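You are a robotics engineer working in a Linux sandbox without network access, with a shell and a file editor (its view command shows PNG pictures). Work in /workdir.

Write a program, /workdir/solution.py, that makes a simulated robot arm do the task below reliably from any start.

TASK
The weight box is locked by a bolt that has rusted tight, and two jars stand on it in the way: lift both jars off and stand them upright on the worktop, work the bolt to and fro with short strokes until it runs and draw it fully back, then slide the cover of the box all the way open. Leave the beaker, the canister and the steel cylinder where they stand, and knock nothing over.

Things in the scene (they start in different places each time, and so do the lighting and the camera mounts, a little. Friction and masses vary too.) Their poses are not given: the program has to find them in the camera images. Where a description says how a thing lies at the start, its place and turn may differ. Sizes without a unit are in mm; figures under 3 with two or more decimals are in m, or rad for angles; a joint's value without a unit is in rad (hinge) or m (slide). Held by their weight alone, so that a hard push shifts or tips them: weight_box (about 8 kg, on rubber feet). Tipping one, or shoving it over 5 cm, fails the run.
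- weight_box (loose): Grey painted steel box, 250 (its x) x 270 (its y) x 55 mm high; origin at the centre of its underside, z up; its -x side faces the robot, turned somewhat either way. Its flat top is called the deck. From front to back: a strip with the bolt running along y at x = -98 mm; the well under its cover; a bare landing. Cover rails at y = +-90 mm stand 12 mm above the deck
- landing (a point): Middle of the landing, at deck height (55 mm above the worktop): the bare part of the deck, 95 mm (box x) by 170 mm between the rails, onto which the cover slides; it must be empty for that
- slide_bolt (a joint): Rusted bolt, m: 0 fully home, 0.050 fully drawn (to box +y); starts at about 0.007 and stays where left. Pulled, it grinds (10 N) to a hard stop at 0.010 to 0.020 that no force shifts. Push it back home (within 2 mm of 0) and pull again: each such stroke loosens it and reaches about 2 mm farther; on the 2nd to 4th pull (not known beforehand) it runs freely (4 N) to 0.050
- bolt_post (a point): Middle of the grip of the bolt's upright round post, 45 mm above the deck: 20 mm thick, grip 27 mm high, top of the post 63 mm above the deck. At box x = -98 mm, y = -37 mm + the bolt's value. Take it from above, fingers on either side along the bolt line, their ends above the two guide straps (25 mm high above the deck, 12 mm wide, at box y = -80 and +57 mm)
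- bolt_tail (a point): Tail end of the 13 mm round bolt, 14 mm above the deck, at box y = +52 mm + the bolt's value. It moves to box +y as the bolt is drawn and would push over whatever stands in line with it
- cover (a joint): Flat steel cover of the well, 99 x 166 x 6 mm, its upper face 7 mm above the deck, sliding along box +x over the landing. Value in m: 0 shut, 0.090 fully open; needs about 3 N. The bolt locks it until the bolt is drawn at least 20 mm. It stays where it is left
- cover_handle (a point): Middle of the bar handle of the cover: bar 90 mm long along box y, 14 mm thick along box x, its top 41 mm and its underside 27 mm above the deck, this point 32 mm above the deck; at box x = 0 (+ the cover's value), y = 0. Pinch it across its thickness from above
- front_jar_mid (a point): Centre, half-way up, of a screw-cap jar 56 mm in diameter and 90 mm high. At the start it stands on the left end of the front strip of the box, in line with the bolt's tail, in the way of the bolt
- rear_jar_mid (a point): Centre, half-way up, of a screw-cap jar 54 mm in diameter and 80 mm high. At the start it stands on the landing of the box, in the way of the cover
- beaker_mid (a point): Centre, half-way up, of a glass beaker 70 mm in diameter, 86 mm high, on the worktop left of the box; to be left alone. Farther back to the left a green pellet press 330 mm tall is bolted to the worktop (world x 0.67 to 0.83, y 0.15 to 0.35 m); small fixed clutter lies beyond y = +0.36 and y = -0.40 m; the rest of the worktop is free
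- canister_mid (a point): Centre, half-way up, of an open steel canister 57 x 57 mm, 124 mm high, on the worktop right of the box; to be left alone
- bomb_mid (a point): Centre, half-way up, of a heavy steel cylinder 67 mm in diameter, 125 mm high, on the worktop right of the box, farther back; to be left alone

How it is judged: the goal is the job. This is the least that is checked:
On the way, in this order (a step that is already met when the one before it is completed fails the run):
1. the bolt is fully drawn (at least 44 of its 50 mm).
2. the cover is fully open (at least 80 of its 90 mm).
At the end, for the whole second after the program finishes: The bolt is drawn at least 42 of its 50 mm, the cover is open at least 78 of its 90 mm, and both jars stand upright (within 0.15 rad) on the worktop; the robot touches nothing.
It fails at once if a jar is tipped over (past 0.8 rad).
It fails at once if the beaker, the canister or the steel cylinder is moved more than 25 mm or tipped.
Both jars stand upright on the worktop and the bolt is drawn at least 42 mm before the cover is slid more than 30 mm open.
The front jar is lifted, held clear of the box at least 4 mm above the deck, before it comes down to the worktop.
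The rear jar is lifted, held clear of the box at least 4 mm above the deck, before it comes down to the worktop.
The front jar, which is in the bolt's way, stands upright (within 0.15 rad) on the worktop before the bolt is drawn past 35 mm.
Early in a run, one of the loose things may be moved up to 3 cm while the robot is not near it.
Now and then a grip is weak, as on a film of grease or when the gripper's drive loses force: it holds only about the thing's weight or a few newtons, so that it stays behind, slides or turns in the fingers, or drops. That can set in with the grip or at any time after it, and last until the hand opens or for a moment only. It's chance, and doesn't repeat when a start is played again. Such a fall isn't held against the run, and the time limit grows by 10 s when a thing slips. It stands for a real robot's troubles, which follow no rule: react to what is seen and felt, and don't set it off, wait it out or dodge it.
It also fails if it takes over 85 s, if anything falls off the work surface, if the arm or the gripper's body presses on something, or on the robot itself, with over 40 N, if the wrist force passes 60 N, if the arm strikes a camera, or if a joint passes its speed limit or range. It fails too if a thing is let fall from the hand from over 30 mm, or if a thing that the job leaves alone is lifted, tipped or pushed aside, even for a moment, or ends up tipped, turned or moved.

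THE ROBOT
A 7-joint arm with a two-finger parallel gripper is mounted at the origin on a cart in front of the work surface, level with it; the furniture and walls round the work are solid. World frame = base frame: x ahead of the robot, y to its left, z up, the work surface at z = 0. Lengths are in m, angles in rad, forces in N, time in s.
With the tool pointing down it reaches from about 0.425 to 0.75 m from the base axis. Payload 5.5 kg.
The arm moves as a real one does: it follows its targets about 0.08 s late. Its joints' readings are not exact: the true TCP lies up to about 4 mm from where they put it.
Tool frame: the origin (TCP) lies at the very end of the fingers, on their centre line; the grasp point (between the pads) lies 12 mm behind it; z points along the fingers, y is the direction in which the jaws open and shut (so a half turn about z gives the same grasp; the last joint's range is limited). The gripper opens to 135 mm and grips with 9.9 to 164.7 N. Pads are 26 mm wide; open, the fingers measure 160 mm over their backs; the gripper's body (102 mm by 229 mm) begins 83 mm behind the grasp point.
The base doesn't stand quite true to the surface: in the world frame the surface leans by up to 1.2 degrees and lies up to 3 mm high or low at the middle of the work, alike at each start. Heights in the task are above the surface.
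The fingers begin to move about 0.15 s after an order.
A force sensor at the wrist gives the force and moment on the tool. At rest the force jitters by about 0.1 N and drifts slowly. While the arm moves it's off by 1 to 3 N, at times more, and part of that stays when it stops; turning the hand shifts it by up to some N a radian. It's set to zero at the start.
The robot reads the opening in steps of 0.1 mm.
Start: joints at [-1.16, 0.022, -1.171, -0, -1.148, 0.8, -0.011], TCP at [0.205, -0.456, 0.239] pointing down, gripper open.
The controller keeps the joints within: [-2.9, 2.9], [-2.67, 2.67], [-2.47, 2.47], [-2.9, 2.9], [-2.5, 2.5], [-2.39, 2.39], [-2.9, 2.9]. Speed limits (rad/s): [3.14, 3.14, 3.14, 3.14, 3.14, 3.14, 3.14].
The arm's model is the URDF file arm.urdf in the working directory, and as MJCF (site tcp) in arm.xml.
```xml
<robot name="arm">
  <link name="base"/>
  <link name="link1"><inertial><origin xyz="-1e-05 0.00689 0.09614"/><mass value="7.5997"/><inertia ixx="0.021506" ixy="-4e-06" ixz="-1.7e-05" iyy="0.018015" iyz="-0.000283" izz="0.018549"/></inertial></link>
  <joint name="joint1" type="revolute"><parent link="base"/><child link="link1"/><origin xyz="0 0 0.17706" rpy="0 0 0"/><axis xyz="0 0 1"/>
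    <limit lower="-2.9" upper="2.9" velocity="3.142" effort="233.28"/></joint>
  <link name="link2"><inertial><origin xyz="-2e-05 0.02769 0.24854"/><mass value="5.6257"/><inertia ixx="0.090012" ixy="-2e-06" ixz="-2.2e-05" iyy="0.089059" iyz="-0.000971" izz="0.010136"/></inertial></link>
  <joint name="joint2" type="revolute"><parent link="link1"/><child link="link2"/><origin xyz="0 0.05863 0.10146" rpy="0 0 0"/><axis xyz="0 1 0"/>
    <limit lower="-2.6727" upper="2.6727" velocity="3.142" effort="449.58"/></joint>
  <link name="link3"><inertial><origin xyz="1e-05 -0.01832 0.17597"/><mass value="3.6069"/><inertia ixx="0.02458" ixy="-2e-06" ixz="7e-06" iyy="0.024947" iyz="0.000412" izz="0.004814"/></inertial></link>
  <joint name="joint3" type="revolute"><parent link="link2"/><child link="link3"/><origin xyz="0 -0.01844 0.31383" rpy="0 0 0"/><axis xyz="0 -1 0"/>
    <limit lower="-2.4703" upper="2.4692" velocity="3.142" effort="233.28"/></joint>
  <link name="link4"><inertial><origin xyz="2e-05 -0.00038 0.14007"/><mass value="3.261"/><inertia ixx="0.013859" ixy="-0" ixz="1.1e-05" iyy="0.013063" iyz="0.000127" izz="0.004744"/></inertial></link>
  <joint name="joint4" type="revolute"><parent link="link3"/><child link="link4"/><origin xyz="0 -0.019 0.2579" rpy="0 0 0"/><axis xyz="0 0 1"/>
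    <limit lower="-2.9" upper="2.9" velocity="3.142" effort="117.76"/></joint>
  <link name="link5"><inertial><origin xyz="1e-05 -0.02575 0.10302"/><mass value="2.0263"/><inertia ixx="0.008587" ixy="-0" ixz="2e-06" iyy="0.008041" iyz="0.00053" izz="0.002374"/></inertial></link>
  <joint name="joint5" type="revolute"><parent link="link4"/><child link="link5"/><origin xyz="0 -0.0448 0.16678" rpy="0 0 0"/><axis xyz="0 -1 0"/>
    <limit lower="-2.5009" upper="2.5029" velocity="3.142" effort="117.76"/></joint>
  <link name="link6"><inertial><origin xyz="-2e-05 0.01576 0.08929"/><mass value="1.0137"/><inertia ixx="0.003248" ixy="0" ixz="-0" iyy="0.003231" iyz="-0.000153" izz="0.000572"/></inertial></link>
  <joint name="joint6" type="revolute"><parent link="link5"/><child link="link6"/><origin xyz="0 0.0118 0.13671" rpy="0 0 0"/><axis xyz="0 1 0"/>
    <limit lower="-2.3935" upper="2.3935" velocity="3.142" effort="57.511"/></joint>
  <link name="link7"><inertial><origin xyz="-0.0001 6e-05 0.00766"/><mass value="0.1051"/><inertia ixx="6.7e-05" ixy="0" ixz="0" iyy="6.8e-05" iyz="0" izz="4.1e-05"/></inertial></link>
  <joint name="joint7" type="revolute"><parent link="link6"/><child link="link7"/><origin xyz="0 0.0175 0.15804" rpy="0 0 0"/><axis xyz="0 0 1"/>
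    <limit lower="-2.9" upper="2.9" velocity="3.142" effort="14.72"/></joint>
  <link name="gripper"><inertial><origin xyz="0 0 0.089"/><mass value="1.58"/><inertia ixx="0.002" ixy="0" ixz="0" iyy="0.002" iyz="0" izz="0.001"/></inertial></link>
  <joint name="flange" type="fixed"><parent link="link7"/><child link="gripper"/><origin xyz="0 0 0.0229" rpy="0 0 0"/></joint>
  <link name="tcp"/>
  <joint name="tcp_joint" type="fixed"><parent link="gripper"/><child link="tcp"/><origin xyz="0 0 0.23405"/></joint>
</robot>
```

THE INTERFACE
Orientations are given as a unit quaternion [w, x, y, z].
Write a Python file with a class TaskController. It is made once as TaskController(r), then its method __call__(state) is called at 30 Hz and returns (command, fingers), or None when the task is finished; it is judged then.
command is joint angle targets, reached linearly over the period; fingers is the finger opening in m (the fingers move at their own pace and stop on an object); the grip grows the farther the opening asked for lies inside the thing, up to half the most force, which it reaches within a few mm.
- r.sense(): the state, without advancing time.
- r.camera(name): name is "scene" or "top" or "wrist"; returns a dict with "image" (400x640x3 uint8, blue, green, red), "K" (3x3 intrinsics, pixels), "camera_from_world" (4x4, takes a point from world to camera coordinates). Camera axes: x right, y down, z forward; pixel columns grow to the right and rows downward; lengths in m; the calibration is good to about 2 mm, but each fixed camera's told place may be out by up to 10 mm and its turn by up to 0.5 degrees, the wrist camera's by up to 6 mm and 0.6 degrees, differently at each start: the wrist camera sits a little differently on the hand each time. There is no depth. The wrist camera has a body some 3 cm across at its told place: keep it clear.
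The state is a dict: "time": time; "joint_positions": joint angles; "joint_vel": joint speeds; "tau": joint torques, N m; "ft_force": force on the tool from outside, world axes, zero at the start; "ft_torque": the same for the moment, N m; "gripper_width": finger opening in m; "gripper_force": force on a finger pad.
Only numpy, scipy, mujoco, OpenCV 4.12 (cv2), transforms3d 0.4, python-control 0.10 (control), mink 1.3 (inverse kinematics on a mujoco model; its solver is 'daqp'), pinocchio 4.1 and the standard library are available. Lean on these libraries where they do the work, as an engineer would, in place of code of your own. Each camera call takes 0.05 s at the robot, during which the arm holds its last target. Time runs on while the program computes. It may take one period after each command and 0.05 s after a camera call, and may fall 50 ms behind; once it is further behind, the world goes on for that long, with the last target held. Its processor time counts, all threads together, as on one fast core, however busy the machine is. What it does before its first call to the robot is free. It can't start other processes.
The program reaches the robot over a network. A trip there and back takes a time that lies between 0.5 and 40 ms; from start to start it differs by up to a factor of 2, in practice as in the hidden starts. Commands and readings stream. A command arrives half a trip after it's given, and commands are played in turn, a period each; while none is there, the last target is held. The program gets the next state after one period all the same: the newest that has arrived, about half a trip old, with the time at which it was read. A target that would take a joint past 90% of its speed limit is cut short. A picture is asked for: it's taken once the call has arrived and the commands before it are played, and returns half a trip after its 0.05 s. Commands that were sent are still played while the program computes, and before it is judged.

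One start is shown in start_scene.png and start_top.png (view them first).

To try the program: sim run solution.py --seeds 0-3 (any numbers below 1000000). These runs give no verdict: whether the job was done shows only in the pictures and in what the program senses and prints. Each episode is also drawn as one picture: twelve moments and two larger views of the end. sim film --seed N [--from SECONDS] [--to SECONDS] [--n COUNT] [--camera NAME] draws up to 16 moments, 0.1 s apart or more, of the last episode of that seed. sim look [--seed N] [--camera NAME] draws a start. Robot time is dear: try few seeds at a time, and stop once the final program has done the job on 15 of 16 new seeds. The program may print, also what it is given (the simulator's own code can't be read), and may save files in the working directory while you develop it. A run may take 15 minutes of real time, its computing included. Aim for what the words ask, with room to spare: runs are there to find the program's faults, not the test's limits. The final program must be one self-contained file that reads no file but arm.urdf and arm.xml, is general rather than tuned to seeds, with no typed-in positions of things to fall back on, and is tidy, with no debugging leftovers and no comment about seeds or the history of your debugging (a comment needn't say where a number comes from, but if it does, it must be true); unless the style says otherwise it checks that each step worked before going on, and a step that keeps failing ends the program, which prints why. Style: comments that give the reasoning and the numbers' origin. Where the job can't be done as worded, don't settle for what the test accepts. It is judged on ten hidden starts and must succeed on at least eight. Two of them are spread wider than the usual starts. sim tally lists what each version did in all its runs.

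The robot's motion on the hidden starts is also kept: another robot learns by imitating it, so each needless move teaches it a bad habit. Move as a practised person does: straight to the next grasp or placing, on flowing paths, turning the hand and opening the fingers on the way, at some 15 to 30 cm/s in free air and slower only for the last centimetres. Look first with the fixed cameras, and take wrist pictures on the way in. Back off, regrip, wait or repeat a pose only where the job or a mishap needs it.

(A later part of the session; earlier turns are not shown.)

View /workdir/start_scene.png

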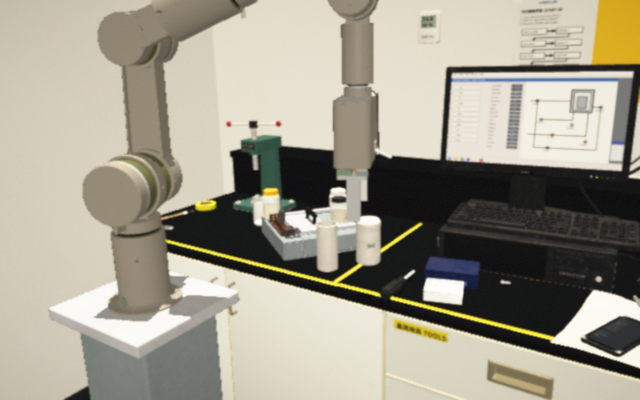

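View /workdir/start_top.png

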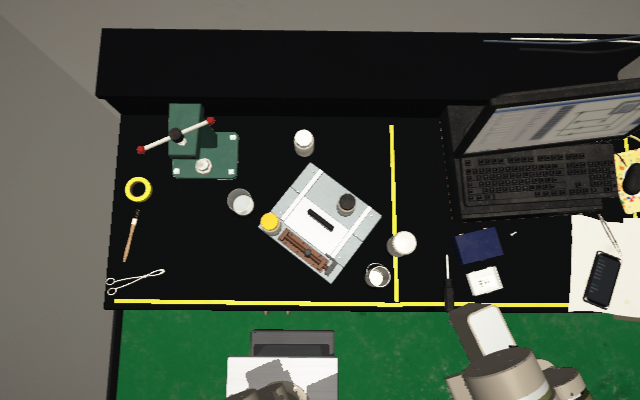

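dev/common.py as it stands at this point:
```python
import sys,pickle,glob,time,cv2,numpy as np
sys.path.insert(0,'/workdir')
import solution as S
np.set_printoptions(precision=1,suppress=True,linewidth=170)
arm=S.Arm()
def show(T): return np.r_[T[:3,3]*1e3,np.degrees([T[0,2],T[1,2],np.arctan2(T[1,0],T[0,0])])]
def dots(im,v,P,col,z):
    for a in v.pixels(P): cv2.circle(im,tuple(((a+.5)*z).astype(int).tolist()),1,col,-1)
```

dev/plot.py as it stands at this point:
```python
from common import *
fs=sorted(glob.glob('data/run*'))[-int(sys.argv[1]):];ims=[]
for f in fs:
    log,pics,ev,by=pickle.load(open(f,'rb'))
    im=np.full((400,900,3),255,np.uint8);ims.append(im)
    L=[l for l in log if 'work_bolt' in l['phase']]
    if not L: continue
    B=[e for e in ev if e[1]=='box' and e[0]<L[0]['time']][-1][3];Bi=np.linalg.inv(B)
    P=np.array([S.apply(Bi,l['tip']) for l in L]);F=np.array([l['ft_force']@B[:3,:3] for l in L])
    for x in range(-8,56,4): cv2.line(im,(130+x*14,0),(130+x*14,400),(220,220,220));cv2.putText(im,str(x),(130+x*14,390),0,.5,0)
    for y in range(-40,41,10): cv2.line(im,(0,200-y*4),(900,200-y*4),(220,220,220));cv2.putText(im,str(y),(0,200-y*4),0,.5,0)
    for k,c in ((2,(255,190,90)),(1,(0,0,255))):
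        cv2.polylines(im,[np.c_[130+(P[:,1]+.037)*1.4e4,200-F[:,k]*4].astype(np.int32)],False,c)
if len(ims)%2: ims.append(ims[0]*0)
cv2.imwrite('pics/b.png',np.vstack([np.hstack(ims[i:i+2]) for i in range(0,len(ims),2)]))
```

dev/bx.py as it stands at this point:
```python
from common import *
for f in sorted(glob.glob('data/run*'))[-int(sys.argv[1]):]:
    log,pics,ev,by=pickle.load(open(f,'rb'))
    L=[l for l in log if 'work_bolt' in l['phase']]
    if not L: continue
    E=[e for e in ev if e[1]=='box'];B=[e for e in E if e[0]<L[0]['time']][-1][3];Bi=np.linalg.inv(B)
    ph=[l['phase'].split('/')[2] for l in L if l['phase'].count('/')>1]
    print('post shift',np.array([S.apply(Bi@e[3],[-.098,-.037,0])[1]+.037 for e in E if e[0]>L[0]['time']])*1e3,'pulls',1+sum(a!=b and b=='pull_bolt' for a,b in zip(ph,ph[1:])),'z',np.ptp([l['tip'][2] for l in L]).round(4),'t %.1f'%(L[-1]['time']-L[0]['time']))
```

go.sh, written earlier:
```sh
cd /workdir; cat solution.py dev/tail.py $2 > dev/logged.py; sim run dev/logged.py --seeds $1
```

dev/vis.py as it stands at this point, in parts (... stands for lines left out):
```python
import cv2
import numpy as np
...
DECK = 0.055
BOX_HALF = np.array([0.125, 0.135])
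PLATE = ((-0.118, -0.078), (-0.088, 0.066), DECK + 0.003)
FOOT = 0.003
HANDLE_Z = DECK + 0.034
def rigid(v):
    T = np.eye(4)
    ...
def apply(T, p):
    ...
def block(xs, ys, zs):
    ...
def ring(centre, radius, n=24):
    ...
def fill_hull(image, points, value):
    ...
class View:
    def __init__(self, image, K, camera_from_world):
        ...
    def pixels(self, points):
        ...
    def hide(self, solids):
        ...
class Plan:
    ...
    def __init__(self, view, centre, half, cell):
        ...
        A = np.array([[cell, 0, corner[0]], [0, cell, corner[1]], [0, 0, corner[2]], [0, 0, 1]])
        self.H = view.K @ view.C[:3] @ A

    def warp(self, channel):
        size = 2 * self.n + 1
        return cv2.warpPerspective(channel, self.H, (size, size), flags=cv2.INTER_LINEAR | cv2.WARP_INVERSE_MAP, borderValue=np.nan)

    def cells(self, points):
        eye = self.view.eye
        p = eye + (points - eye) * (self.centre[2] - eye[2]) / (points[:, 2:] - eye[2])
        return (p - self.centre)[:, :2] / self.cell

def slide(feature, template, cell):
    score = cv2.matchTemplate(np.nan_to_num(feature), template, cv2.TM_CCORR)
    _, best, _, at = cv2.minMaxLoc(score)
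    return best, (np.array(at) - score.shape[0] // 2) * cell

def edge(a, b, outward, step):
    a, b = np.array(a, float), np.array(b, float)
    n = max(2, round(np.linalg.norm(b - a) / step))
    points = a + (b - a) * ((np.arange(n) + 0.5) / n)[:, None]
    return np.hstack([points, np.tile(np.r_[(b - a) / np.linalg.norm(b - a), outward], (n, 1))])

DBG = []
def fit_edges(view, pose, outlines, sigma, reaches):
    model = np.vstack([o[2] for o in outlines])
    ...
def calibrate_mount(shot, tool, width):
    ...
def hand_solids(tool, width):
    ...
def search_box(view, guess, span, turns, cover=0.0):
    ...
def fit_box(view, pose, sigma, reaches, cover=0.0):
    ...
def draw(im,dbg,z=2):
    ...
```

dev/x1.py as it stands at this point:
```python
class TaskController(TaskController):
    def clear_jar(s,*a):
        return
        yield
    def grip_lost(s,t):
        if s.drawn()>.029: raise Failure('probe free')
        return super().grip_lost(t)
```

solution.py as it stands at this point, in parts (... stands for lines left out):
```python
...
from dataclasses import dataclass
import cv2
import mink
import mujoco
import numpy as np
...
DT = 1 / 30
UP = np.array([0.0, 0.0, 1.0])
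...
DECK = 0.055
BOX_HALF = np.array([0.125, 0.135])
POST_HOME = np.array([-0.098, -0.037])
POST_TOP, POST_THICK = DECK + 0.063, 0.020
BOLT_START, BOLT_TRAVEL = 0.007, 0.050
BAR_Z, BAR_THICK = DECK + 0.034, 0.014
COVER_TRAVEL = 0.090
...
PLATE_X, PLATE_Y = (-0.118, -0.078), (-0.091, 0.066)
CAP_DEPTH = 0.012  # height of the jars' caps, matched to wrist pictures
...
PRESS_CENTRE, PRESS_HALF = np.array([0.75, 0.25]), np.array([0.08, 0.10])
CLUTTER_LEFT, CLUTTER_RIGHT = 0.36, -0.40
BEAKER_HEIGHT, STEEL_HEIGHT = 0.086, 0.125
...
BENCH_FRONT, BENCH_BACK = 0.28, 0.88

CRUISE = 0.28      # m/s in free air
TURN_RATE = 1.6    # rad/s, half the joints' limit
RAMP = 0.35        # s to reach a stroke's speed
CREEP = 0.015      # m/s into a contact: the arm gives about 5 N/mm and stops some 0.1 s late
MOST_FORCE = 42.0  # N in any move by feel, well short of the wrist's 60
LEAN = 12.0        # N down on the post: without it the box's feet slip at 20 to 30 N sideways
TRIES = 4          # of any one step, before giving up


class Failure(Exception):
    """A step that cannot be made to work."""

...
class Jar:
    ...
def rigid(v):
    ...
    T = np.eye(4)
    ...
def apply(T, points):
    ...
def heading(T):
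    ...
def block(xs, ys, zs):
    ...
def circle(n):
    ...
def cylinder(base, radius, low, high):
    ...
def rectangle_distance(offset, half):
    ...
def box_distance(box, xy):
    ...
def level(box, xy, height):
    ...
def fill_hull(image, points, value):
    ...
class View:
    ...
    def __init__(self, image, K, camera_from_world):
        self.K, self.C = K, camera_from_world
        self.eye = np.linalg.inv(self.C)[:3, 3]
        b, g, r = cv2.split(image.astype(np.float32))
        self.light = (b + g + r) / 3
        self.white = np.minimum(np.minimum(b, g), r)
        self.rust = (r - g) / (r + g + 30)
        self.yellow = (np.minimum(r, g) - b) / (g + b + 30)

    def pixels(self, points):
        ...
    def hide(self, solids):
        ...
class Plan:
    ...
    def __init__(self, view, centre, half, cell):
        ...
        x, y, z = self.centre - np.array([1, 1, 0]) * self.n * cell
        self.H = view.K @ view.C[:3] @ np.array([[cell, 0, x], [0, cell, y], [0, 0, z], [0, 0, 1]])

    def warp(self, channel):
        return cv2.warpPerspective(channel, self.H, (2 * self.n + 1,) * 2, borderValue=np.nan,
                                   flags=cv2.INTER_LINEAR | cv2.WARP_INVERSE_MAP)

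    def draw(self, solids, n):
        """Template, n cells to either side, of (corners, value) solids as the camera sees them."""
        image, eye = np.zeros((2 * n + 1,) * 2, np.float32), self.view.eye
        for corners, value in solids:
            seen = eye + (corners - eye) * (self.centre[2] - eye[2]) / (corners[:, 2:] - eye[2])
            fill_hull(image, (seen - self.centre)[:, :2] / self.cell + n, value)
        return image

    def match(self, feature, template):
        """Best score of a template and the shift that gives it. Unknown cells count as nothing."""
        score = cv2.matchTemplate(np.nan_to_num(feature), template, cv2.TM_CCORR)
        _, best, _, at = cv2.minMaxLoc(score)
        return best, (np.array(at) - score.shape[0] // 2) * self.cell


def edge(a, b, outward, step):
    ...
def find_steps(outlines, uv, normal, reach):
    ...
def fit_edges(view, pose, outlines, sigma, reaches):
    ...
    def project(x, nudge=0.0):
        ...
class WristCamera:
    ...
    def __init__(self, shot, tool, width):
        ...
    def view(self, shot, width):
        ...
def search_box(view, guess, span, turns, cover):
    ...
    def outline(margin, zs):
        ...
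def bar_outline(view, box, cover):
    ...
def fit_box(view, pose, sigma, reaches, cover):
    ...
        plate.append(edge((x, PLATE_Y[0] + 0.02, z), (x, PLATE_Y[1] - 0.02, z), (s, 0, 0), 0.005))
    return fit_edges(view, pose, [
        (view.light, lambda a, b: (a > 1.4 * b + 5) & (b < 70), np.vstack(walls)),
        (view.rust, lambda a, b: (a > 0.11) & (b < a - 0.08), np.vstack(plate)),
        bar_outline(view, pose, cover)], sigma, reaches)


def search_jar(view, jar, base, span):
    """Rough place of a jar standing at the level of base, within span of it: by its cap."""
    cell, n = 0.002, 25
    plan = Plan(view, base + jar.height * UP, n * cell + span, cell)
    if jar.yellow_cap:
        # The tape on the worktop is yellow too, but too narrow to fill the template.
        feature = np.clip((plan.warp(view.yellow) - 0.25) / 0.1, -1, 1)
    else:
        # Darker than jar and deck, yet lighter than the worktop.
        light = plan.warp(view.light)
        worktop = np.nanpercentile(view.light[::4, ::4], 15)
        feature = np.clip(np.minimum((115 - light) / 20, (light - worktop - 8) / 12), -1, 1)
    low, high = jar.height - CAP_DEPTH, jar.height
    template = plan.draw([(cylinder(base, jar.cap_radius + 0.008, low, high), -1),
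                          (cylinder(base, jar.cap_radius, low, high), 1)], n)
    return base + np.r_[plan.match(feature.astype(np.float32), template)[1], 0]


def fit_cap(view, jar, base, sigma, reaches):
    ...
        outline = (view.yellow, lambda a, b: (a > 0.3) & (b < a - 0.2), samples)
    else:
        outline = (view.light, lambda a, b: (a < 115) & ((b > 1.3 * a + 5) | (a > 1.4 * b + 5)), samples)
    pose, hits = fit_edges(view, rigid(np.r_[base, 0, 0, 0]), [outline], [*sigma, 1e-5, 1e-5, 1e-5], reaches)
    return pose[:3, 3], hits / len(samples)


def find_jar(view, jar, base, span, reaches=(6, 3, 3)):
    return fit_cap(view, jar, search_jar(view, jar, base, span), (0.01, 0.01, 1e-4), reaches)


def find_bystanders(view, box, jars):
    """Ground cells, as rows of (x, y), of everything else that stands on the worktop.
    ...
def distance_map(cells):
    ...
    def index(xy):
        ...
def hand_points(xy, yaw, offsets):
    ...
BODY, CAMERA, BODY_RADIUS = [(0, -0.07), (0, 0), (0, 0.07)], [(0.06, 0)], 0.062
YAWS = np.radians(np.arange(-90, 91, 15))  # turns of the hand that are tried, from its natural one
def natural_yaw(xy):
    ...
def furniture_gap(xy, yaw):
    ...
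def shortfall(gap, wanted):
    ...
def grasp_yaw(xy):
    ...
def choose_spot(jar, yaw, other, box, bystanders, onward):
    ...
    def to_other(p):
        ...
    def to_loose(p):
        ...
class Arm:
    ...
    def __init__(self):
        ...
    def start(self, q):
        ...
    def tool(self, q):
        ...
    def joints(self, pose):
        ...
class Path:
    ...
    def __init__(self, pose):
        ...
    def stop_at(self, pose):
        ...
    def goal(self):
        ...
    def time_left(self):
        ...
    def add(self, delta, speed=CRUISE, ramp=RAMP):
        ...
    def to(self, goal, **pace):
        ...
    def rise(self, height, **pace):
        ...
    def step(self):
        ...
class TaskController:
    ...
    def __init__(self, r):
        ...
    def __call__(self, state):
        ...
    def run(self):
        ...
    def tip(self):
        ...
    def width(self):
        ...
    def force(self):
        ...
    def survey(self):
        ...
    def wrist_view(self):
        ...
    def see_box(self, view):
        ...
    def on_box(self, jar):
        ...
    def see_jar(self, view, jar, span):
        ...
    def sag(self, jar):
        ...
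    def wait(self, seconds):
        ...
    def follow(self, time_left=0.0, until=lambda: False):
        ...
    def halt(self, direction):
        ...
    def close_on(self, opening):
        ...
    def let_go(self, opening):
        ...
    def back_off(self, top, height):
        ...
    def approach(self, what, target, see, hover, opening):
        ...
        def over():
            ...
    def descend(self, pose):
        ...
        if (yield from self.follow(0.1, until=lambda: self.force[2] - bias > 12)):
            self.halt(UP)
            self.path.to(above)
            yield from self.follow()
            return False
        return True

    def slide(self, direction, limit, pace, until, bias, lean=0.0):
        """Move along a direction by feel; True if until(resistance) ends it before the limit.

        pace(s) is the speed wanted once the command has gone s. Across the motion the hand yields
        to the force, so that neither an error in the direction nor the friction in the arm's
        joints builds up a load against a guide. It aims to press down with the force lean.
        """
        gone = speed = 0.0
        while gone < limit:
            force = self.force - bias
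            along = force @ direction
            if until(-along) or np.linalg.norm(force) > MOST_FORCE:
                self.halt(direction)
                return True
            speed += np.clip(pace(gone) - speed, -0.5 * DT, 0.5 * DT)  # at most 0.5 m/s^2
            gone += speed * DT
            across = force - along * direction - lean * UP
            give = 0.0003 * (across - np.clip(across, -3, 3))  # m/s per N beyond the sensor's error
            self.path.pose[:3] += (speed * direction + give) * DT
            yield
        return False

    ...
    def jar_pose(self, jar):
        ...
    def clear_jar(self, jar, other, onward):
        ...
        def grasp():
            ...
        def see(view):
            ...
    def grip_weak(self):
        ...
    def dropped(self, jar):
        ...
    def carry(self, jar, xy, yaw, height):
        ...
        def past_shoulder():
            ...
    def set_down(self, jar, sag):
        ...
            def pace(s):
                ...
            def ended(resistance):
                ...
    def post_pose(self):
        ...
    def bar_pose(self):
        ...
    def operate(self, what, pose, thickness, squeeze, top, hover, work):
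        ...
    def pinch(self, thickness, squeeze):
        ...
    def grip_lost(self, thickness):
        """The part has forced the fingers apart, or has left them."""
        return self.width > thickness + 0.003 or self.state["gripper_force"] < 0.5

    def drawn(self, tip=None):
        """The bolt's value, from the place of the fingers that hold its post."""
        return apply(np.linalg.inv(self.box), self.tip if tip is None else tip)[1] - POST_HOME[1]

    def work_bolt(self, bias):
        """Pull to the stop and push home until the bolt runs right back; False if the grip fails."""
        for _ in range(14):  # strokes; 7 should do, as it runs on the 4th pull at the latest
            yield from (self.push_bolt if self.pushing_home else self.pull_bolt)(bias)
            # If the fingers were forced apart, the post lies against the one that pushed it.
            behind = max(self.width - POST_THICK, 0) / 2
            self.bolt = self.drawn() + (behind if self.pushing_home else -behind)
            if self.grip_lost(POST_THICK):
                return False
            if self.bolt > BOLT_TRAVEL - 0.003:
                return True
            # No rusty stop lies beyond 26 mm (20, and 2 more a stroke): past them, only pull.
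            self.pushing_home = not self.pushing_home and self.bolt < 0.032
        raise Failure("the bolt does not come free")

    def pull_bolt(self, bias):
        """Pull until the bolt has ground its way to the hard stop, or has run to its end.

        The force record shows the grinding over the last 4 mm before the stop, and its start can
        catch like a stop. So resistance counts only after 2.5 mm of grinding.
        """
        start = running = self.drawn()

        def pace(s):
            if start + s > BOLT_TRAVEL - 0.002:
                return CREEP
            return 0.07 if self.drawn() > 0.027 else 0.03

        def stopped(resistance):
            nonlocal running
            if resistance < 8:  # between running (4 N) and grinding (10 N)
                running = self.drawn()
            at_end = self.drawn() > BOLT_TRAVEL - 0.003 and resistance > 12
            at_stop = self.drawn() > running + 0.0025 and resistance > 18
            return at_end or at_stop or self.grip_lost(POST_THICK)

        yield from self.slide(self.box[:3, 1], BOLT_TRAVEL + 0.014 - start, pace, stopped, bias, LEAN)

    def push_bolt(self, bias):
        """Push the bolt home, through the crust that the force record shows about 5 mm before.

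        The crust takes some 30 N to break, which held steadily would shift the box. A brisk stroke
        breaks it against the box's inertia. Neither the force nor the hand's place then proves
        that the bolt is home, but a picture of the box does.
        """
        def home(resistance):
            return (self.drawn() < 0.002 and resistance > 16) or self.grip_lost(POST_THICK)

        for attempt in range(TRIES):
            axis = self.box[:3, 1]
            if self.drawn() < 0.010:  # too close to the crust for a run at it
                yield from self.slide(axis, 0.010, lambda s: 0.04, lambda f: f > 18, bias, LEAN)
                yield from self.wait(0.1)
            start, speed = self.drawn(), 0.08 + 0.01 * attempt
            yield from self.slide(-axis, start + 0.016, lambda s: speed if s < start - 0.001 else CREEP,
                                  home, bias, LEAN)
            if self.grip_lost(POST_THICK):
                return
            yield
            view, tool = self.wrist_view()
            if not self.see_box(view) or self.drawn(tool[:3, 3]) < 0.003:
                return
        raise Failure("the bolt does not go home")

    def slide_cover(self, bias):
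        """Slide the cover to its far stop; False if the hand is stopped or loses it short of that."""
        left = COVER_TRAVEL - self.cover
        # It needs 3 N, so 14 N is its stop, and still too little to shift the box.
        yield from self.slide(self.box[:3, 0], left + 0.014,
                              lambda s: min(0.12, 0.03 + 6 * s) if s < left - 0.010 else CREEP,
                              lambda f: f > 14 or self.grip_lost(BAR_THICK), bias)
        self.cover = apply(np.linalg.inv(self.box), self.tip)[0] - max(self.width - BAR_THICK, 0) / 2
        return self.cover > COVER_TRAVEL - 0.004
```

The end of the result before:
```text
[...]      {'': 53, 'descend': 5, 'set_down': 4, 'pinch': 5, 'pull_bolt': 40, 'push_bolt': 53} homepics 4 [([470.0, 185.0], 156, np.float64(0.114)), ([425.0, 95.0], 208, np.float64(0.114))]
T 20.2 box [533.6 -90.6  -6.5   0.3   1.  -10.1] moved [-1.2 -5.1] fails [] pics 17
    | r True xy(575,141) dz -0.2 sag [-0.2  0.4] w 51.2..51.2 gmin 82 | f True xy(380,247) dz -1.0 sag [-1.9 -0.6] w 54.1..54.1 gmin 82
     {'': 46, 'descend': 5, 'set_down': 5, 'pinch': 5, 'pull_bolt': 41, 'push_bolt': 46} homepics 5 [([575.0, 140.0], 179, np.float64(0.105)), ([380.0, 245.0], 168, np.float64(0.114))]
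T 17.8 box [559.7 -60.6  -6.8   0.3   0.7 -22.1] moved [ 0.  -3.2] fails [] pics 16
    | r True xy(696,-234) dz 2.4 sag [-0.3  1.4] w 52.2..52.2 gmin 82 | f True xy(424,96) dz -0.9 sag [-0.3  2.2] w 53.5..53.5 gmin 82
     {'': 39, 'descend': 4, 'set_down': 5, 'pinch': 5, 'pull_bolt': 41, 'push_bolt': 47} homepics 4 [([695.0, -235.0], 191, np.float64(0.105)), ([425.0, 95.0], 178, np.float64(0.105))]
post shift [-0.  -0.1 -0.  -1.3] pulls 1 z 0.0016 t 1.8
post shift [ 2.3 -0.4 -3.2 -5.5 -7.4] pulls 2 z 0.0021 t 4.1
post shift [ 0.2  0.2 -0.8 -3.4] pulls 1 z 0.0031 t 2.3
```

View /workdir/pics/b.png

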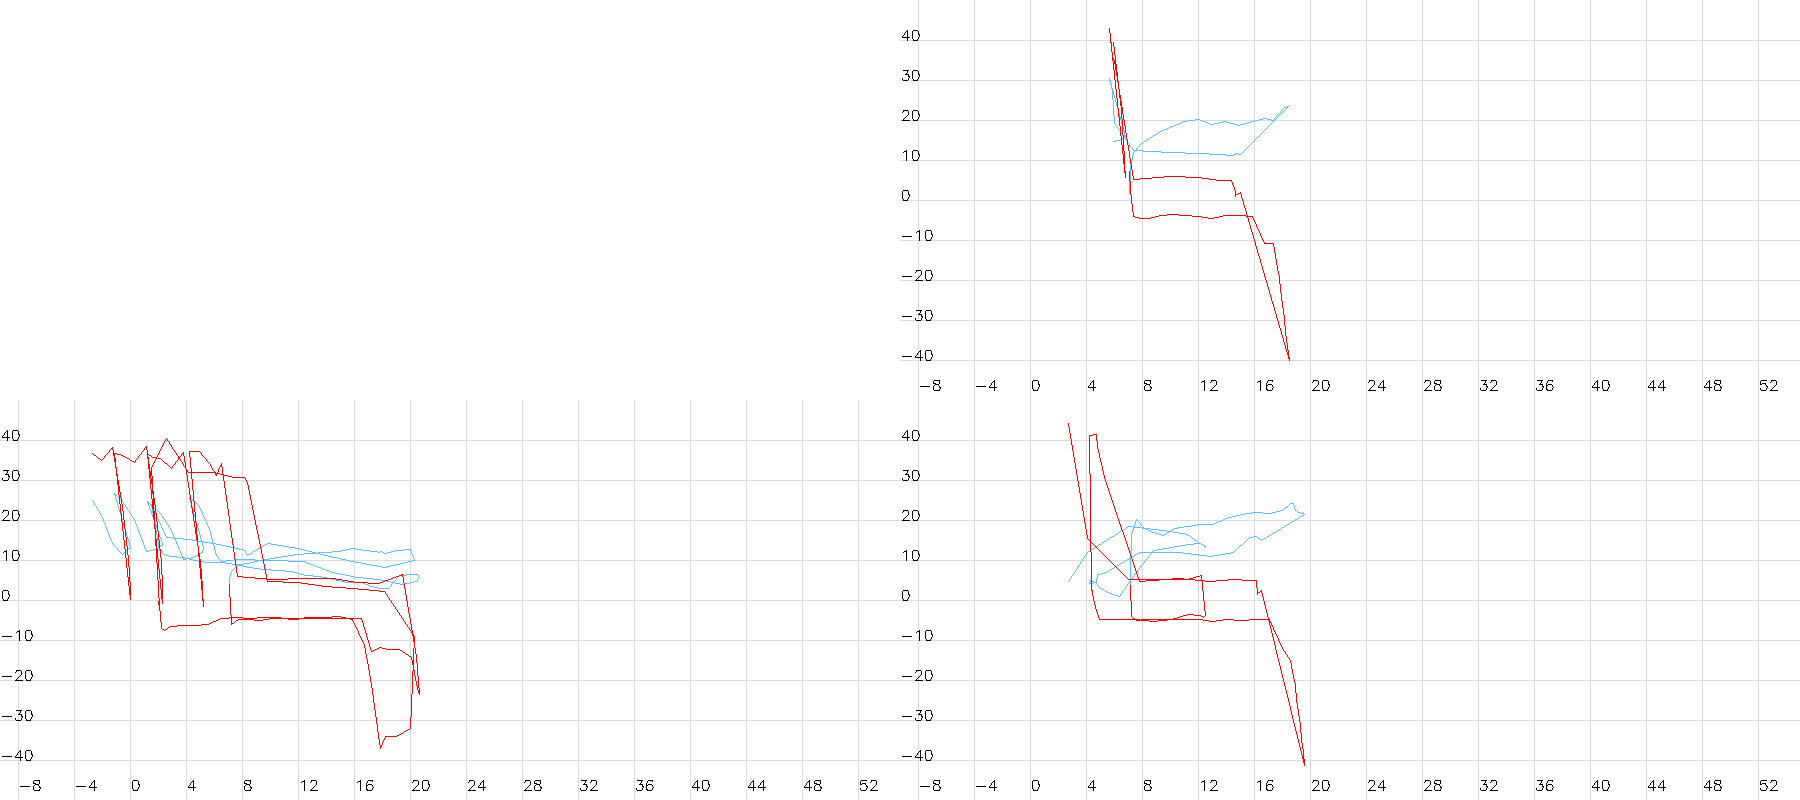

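```bash
cd /workdir; python - <<'E'
import sys;sys.path.insert(0,'dev')
from common import *
fs=sorted(glob.glob('data/run*'))
a=[]
log,pics,ev,by=pickle.load(open(fs[-4],'rb'));a+=[pics[3],pics[5]]
log,pics,ev,by=pickle.load(open(fs[-3],'rb'));a+=[p for p in pics if 7.9<p['st']['time']<8.8]
cv2.imwrite('pics/a.png',np.vstack([np.hstack([p['image'] for p in a[i:i+2]]) for i in (0,2)]))
for p in a: g=p['image'].mean(2);print(np.percentile(g,[5,15,30,50,90]),g[270:300:6,300:330:6].astype(int).ravel())
E
```

View /workdir/pics/a.png

```text
[ 30.7  32.3  39.7  99.3 181.3] [36 33 34 34 42 36 32 33 34 34 34 35 33 34 35 32 34 33 33 34 33 34 33 33 33]
[ 29.7  31.   45.   96.7 180.7] [ 33  31  64 141 151  31  35 140 153 152  32  53 149 151 138  32  60 149 137 153  32  70 149 151 153]
[ 60.7  67.3  81.3  84.  188.3] [137 132 134 148 138 136 139 143 141 140 140 141 143 141 141 139 142 142 140 140 137 138 142 141 139]
[ 35.   44.   47.3  53.7 126.3] [55 52 52 51 48 56 53 53 49 50 56 54 52 50 51 58 54 54 52 51 57 56 55 52 53]
```

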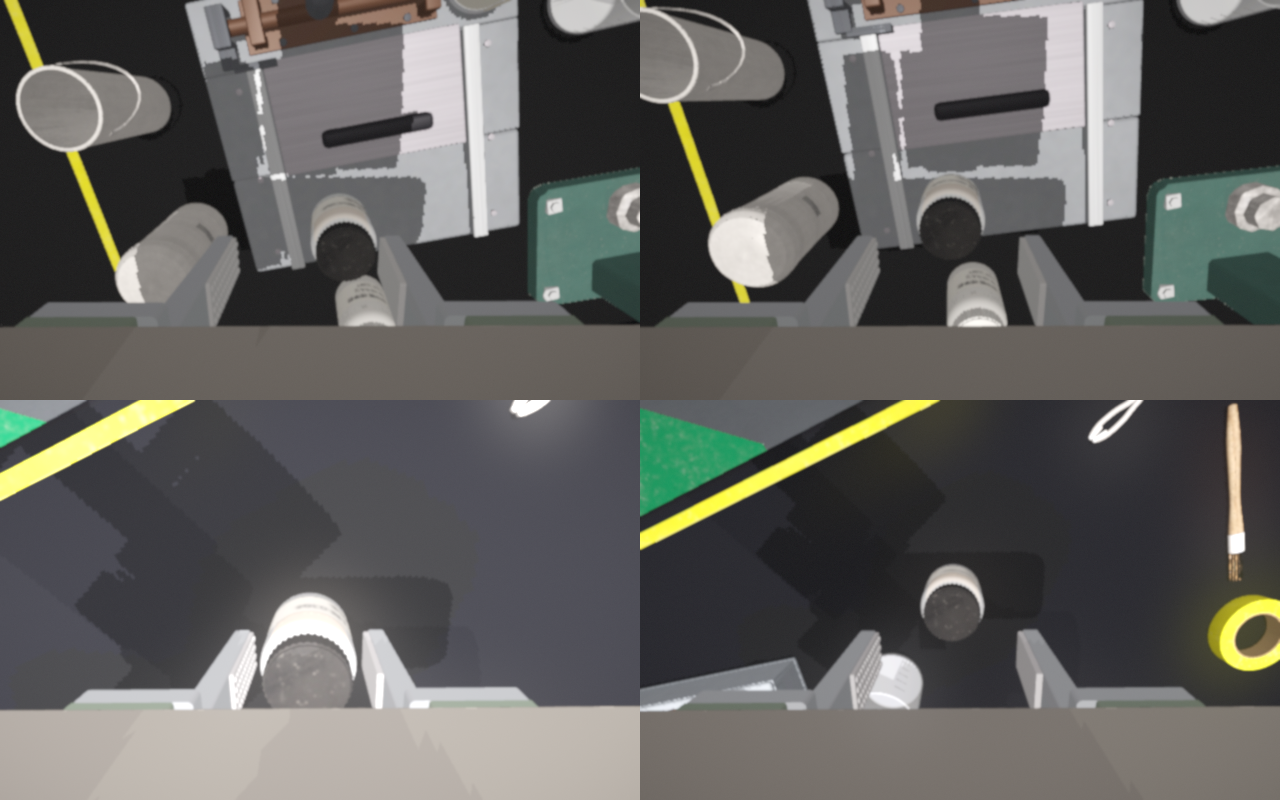

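```bash
cd /workdir; python - <<'E'
s=open('solution.py').read()
def between(a,b,new):
    global s
    i=s.index(a);j=s.index(b,i) if b else len(s);s=s[:i]+new+s[j:]
def rep(a,b):
    global s
    assert a in s,a
    s=s.replace(a,b)
rep('''        b, g, r = cv2.split(image.astype(np.float32))
''','''        # The exposure rises over the bare black worktop: bring that back to its usual level.
        gain = 35 / max(np.percentile(image[::8, ::8].mean(2), 15), 35)
        b, g, r = cv2.split(image.astype(np.float32) * np.float32(gain))
''')
between("def search_jar(","def find_jar(",'''def cap_outline(view, jar, base):
    """Samples round a cap as the camera sees it, from the jar's base, and which are on its near side."""
    out = circle(48)
    towards = out @ (view.eye - base)
    z = np.where(towards > jar.cap_radius, jar.height - CAP_DEPTH, jar.height)
    return np.hstack([jar.cap_radius * out + np.outer(z, UP), np.cross(UP, out), out]), towards > 0


def search_jar(view, jar, base, span):
    """Rough place of a jar standing at the level of base, within span of it: by its cap's outline.

    In shadow the black cap is as dark as the worktop, but on its near side it always stands out
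    against the jar's light shoulder.
    """
    cell, n = 0.002, 25
    plan = Plan(view, base + jar.height * UP, n * cell + span, cell)
    image = plan.warp(view.yellow) if jar.yellow_cap else -np.log(plan.warp(view.light) + 5)
    size = len(image) - 2 * n
    samples, near = cap_outline(view, jar, base)
    inner, outer = (np.round(plan.cells(base + samples[:, :3] + d * samples[:, 6:])).astype(int) + n
                    for d in (-0.003, 0.003))
    step = np.nan_to_num([image[b:b + size, a:a + size] - image[d:d + size, c:c + size]
                          for (a, b), (c, d) in zip(inner, outer)])
    if jar.yellow_cap:
        score = np.clip(step, 0, 0.4).sum(0)
    else:
        score = np.clip(step[near], 0, 0.9).sum(0) + np.clip(np.abs(step[~near]), 0, 0.3).sum(0)
    at = cv2.minMaxLoc(cv2.blur(score, (2, 2)))[3]
    return base + np.r_[(np.array(at) - size // 2 - 0.5) * cell, 0]


def fit_cap(view, jar, base, sigma, reaches):
    """Fit the outline of the cap; returns the jar's base and the share of the outline that agrees."""
    samples, near = cap_outline(view, jar, base)
    if jar.yellow_cap:
        outlines = [(view.yellow, lambda a, b: (a > 0.25) & (b < a - 0.18), samples)]
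    else:
        outlines = [(view.light, lambda a, b: (a < 130) & (b > 1.35 * a), samples[near]),
                    (view.light, lambda a, b: (a < 130) & ((b > 1.3 * a) | (a > 1.25 * b + 3)), samples[~near])]
    pose, hits = fit_edges(view, rigid(np.r_[base, 0, 0, 0]), outlines, [*sigma, 1e-5, 1e-5, 1e-5], reaches)
    return pose[:3, 3], hits / len(samples)


''')
between("    def draw(self, solids","    def match(",'''    def cells(self, points):
        """Where points of any height show on the grid, in cells from its centre."""
        eye = self.view.eye
        seen = eye + (points - eye) * (self.centre[2] - eye[2]) / (points[:, 2:] - eye[2])
        return (seen - self.centre)[:, :2] / self.cell

    def draw(self, solids, n):
        """Template, n cells to either side, of (corners, value) solids as the camera sees them."""
        image = np.zeros((2 * n + 1,) * 2, np.float32)
        for corners, value in solids:
            fill_hull(image, self.cells(corners) + n, value)
        return image

''')
rep("if until(-along) or np.linalg.norm(force) > MOST_FORCE:","if until(-along) or (along < 0 and np.linalg.norm(force) > MOST_FORCE):")
open('solution.py','w').write(s)
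E
cat > dev/replay.py <<'E'
# replays the vision on all logged pictures; optional gain, gamma
from common import *
g,ga=[float(a) for a in sys.argv[1:3]] if len(sys.argv)>2 else (1,1)
class R:
    def __init__(s,p): s.p=p
    def camera(s,n): return [p for p in s.p if p['name']==n][0]
fj=S.find_jar;fb=S.fit_box;rec=[]
def fj2(*a): o=fj(*a);rec.append('%.2f'%o[1]);return o
def fb2(*a): o=fb(*a);rec.append('B%d'%o[1]);return o
S.find_jar=fj2;S.fit_box=fb2
seen=set()
for f in sorted(glob.glob('data/run*'))[::-1]:
    log,pics,ev,by=pickle.load(open(f,'rb'))
    key=tuple(pics[1]['camera_from_world'].round(3).ravel())
    if key in seen or not any('clear_jar' in p['where'] for p in pics): continue
    seen.add(key)
    for p in pics: p['image']=np.clip(255*(p['image']/255)**ga*g,0,255).astype(np.uint8)
    c=S.TaskController(R(pics));rec.clear();c(pics[0]['st']);o=['top '+' '.join(rec)]
    for p in pics[2:]:
        rec.clear();t=p['st']['time'];E=[e for e in ev if e[0]==t];v,tool=c.camera.view(p,p['st']['gripper_width']);r=''
        for e in E:
            if e[1]=='box':
                ok=c.see_box(v);d=np.abs(c.box-e[3])[:3,3].max()*1e3;r+=('' if ok else '!BOX')+('(%.0f)'%d if d>1 else '')
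            if e[1]=='jar':
                j=c.front if e[3][0]=='f' else c.rear
                if 'approach' not in p['where']: j.base=S.level(c.box,tool[:2,3],0)
                ok=c.see_jar(v,j,.06 if 'approach' in p['where'] else .02);d=np.abs(j.base*1e3-e[4]).max();r+=('' if ok else '!JAR')+('(j%.0f)'%d if d>1 else '')
            if e[1]=='sag':
                j=c.rear if c.on_box(c.rear) else c.front;c.wrist_view=lambda:(v,tool);r+='s%.0f'%(c.sag(j)*1e3)
        o.append(' '.join(rec)+r)
    print(f[-12:-4],'|'.join(o))
E
python dev/replay.py
cat > dev/x1.py <<'E'
class TaskController(TaskController):
    def clear_jar(s,*a):
        return
        yield
    def work_bolt(s,bias):
        ax=s.box[:3,1]
        def push(v):
            st=s.drawn()
            yield from s.slide(-ax,st+.012,lambda x:v if x<st-.001 else CREEP,lambda f:s.drawn()<.003 and f>16,bias,8)
            yield
            view,tool=s.wrist_view();s.see_box(view);d=s.drawn(tool[:3,3]);print('push',round(d*1e3,1),end='; ')
            return d<.003
        yield from push(.03)
        for k in range(4):
            st=s.drawn();t=s.state['time']
            yield from s.slide(ax,.036-st,lambda x:.08 if st+x<.023 else CREEP,lambda f:(f>18 and s.drawn()>.0165 and s.path.pose[:3]@ax-s.tip@ax>0) or s.drawn()>.027,bias,8)
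            print('pull',round(s.drawn()*1e3,1),end='; ')
            if s.drawn()>.026: break
            for a in range(3):
                if (yield from push(.08)): break
                yield from s.slide(ax,.012,lambda x:.04,lambda f:f>18,bias,8);yield from s.wait(.1)
        raise Failure('probe')
E
bash dev/go.sh 4-6 dev/x1.py; python dev/plot.py 3; python dev/bx.py 3
```

View /workdir/pics/b.png

```text
74573123 top B222 1.00 1.00|B212|B156 0.81 0.31|s0|s1|0.12 0.54|B179 0.83 0.31|s-0|s2|0.04 0.58|B121|B105|B106|B107|B108
58017490 top B225 1.00 0.98|B218|B148 0.88 0.31|s-0|s0|0.04 0.69|B188 0.60 0.31(j2)|s-2|s-1|0.04 0.69|B145|B113|B111|B110|B111|B111
13632185 top B227 1.00 0.98|B200|B142 0.81 0.35|s-0|s1|0.12 0.44(j3)|B28 0.21 0.96!BOX|B123 0.65 0.33|s2|s3|0.04 0.56|B125|B109|B109|B110|B109
33673242 top B240 1.00 1.00|B165|B164 0.65 0.31|B138 0.85 0.29(j1)|B140 0.85 0.27(j1)|B137 0.85 0.29(j1)
73465951 top B229 1.00 0.98|B182|B195 0.83 0.38|s1|s1|0.04 0.46|B148 0.50 0.33|s-2|s0|0.04 0.60|B145|B112|B112|B112|B114|B114|B189
23092105 top B272 1.00 0.96|B189|B161 0.77 0.31|s-1|s-0|0.04 0.60|B140 0.67 0.31|s3|s2|0.04 0.69|B170|B112|B113|B111|B109|B111|B186
09315075 top B266 1.00 1.00|B209|B140 0.73 0.29|s-0|s1|0.04 0.65|B186 0.90 0.31|s3|s2|0.04 0.65|B144
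seed 4: ran (8.89 s)
  peaks (forces smoothed over 0.04 s; joint_speed as a share of its limit): {'wrist_N': 40.44, 'joint_speed': 0.2}
  printed:
    push 0.0; pull 17.8; push -0.2; pull 18.1; push -0.2; pull 21.2; push 0.1; pull 27.3; stopped at 7.6 s: probe
seed 5: ran (7.77 s)
  peaks (forces smoothed over 0.04 s; joint_speed as a share of its limit): {'wrist_N': 41.66, 'joint_speed': 0.21}
  printed:
    push 4.1; pull 18.4; push -0.2; pull 17.5; push 0.6; pull 27.4; stopped at 6.5 s: probe
seed 6: ran (13.66 s)
  peaks (forces smoothed over 0.04 s; joint_speed as a share of its limit): {'wrist_N': 42.79, 'joint_speed': 0.23}
  printed:
    push 4.4; pull 17.8; push -0.7; pull 18.9; push -0.6; pull 17.8; push 4.9; push 4.8; push 4.7; pull 21.1; push 5.0; push 5.0; push 5.0; stopped at 12.3 s: probe
seed 4 drawn, picture: /workdir/pics/film_21_4.png
seed 5 drawn, picture: /workdir/pics/film_21_5.png
seed 6 drawn, picture: /workdir/pics/film_21_6.png
3 run
post shift [-0.3 -0.2 -0.2] pulls 1 z 0.0011 t 2.9
post shift [-0.1 -0.1  0.   0. ] pulls 1 z 0.0023 t 4.3
post shift [  0.1   0.1   0.7  -3.4  -6.   -9.1 -12.3 -16.3 -20.4] pulls 1 z 0.0016 t 9.0
```

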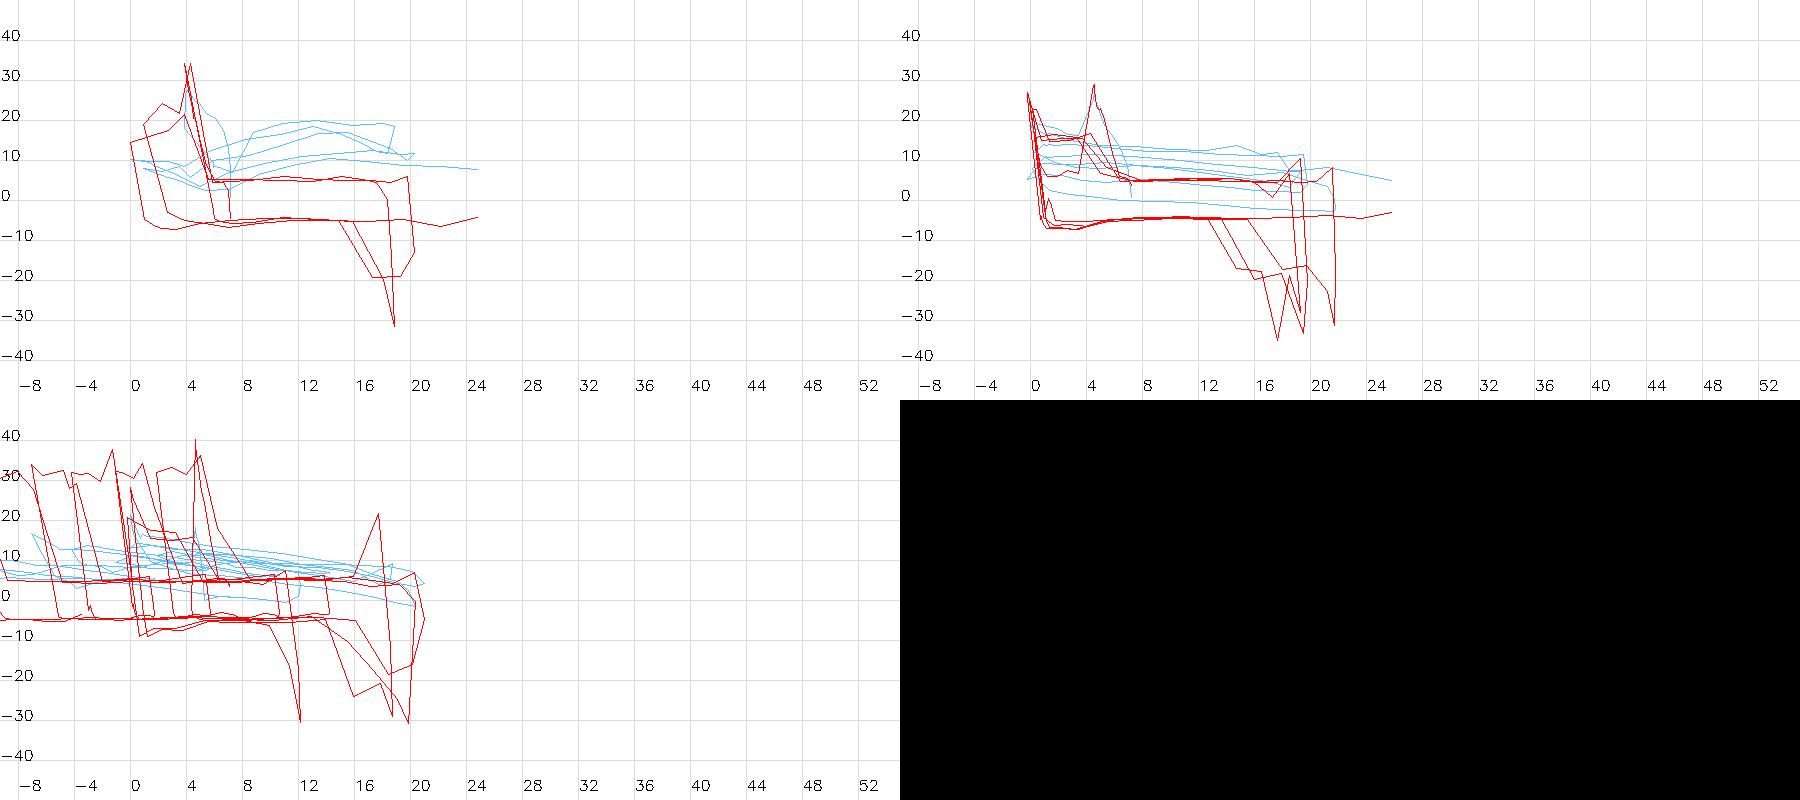

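```bash
cd /workdir; python - <<'E'
s=open('solution.py').read()
def between(a,b,new):
    global s
    i=s.index(a);j=s.index(b,i) if b else len(s);s=s[:i]+new+s[j:]
def rep(a,b):
    global s
    assert a in s,a
    s=s.replace(a,b)
rep("bias, lean=0.0):","bias, lean=0.0, accel=0.5):")
rep("-0.5 * DT, 0.5 * DT)  # at most 0.5 m/s^2","-accel * DT, accel * DT)")
rep("LEAN = 12.0        #","LEAN = 8.0         #")
between("    def work_bolt(","    def slide_cover(",'''    def work_bolt(self, bias):
        """Pull to the stop and push home until the bolt runs right back; False if the grip fails.

        The force record shows grinding over the last 4 to 5 mm of each stroke, both ways. Met
        slowly, its start catches and holds more than the box's feet do; met briskly and followed
        through, it seldom does. So the strokes are brisk, and brisker after one that has caught.
        """
        speed, first_place = 0.09, self.box[:2, 3]
        for _ in range(20):  # 7 should do, as it runs on the 4th pull at the latest
            sign = -1 if self.pushing_home else 1
            yield from self.stroke(sign, speed, bias)
            # If the fingers were forced apart, the post lies against the one that pushed it.
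            self.bolt = self.drawn() - sign * max(self.width - POST_THICK, 0) / 2
            if self.grip_lost(POST_THICK):
                return False
            if self.bolt > BOLT_TRAVEL - 0.003:
                return True
            if self.pushing_home:
                # The box can give way instead of the bolt, so only a picture shows that it is home.
                yield
                view, tool = self.wrist_view()
                if self.see_box(view) and self.drawn(tool[:3, 3]) > 0.003:
                    print(f"the bolt caught on its way home at {self.state['time']:.1f} s")
                    speed = min(speed + 0.015, 0.12)
                if np.linalg.norm(self.box[:2, 3] - first_place) > 0.025:
                    raise Failure("the box gives way before the bolt does")
            # No rusty stop lies beyond 26 mm (20, and 2 more a stroke): past them, only pull.
            self.pushing_home = not self.pushing_home and self.bolt < 0.032
        raise Failure("the bolt does not come free")

    def stroke(self, sign, speed, bias):
        """Pull the bolt (sign 1) or push it (-1) until it meets a stop.

        The hand runs some 10 mm behind its target at this speed and stops too late to go by force.
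        So the target runs to a few mm past the stop (home, or 20 mm at first), which bounds the
        force, and creeps on from there. A bolt that turns out to be free is taken on to its end.
        """
        accel, start = 1.2, self.drawn()
        brisk = (0.028 - start if sign > 0 else start + 0.005) - speed ** 2 / (2 * accel)
        ticks_since = 0

        def pace(s):
            nonlocal ticks_since
            if s < brisk:
                return speed
            ticks_since += 1
            runs_free = sign > 0 and self.drawn() > 0.026 and start + s < BOLT_TRAVEL - 0.002
            return 0.08 if runs_free else CREEP

        def stopped(resistance):
            # 18 N is well over the grinding, once the hand has had 0.15 s to slow down.
            firm = 12 if self.drawn() > BOLT_TRAVEL - 0.003 else 18
            return (ticks_since * DT > 0.15 and resistance > firm) or self.grip_lost(POST_THICK)

        limit = (BOLT_TRAVEL - start if sign > 0 else start) + 0.015
        yield from self.slide(sign * self.box[:3, 1], limit, pace, stopped, bias, LEAN, accel)

''')
open('solution.py','w').write(s)
E
cat > dev/x1.py <<'E'
class TaskController(TaskController):
    def clear_jar(s,*a):
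        return
        yield
    def grip_lost(s,t):
        if s.drawn()>.028: raise Failure('probe free')
        return super().grip_lost(t)
E
sed -i "s/ph=\[l.*/ph=0/; s/'pulls',1+sum([^)]*)),//" dev/bx.py
bash dev/go.sh 4,5,6,1 dev/x1.py | grep -v drawn; python dev/plot.py 4; python dev/bx.py 4
```

View /workdir/pics/b.png

```text
seed 4: ran (7.95 s)
  peaks (forces smoothed over 0.04 s; joint_speed as a share of its limit): {'wrist_N': 37.0, 'joint_speed': 0.2}
  printed:
    stopped at 6.6 s: probe free
seed 5: ran (6.24 s)
  peaks (forces smoothed over 0.04 s; joint_speed as a share of its limit): {'wrist_N': 41.99, 'joint_speed': 0.21}
  printed:
    stopped at 4.9 s: probe free
seed 6: ran (7.23 s)
  peaks (forces smoothed over 0.04 s; joint_speed as a share of its limit): {'wrist_N': 47.8, 'joint_speed': 0.23}
  printed:
    stopped at 5.9 s: probe free
seed 1: ran (5.97 s)
  peaks (forces smoothed over 0.04 s; joint_speed as a share of its limit): {'wrist_N': 34.14, 'joint_speed': 0.19}
  printed:
    stopped at 4.7 s: probe free
4 run
post shift [-0.2] z 0.0028 t 1.4
post shift [1.9] z 0.0034 t 1.5
post shift [3.6 5.2] z 0.0013 t 2.6
post shift [-0.1 -0.1 -0.1] z 0.0025 t 3.4
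```

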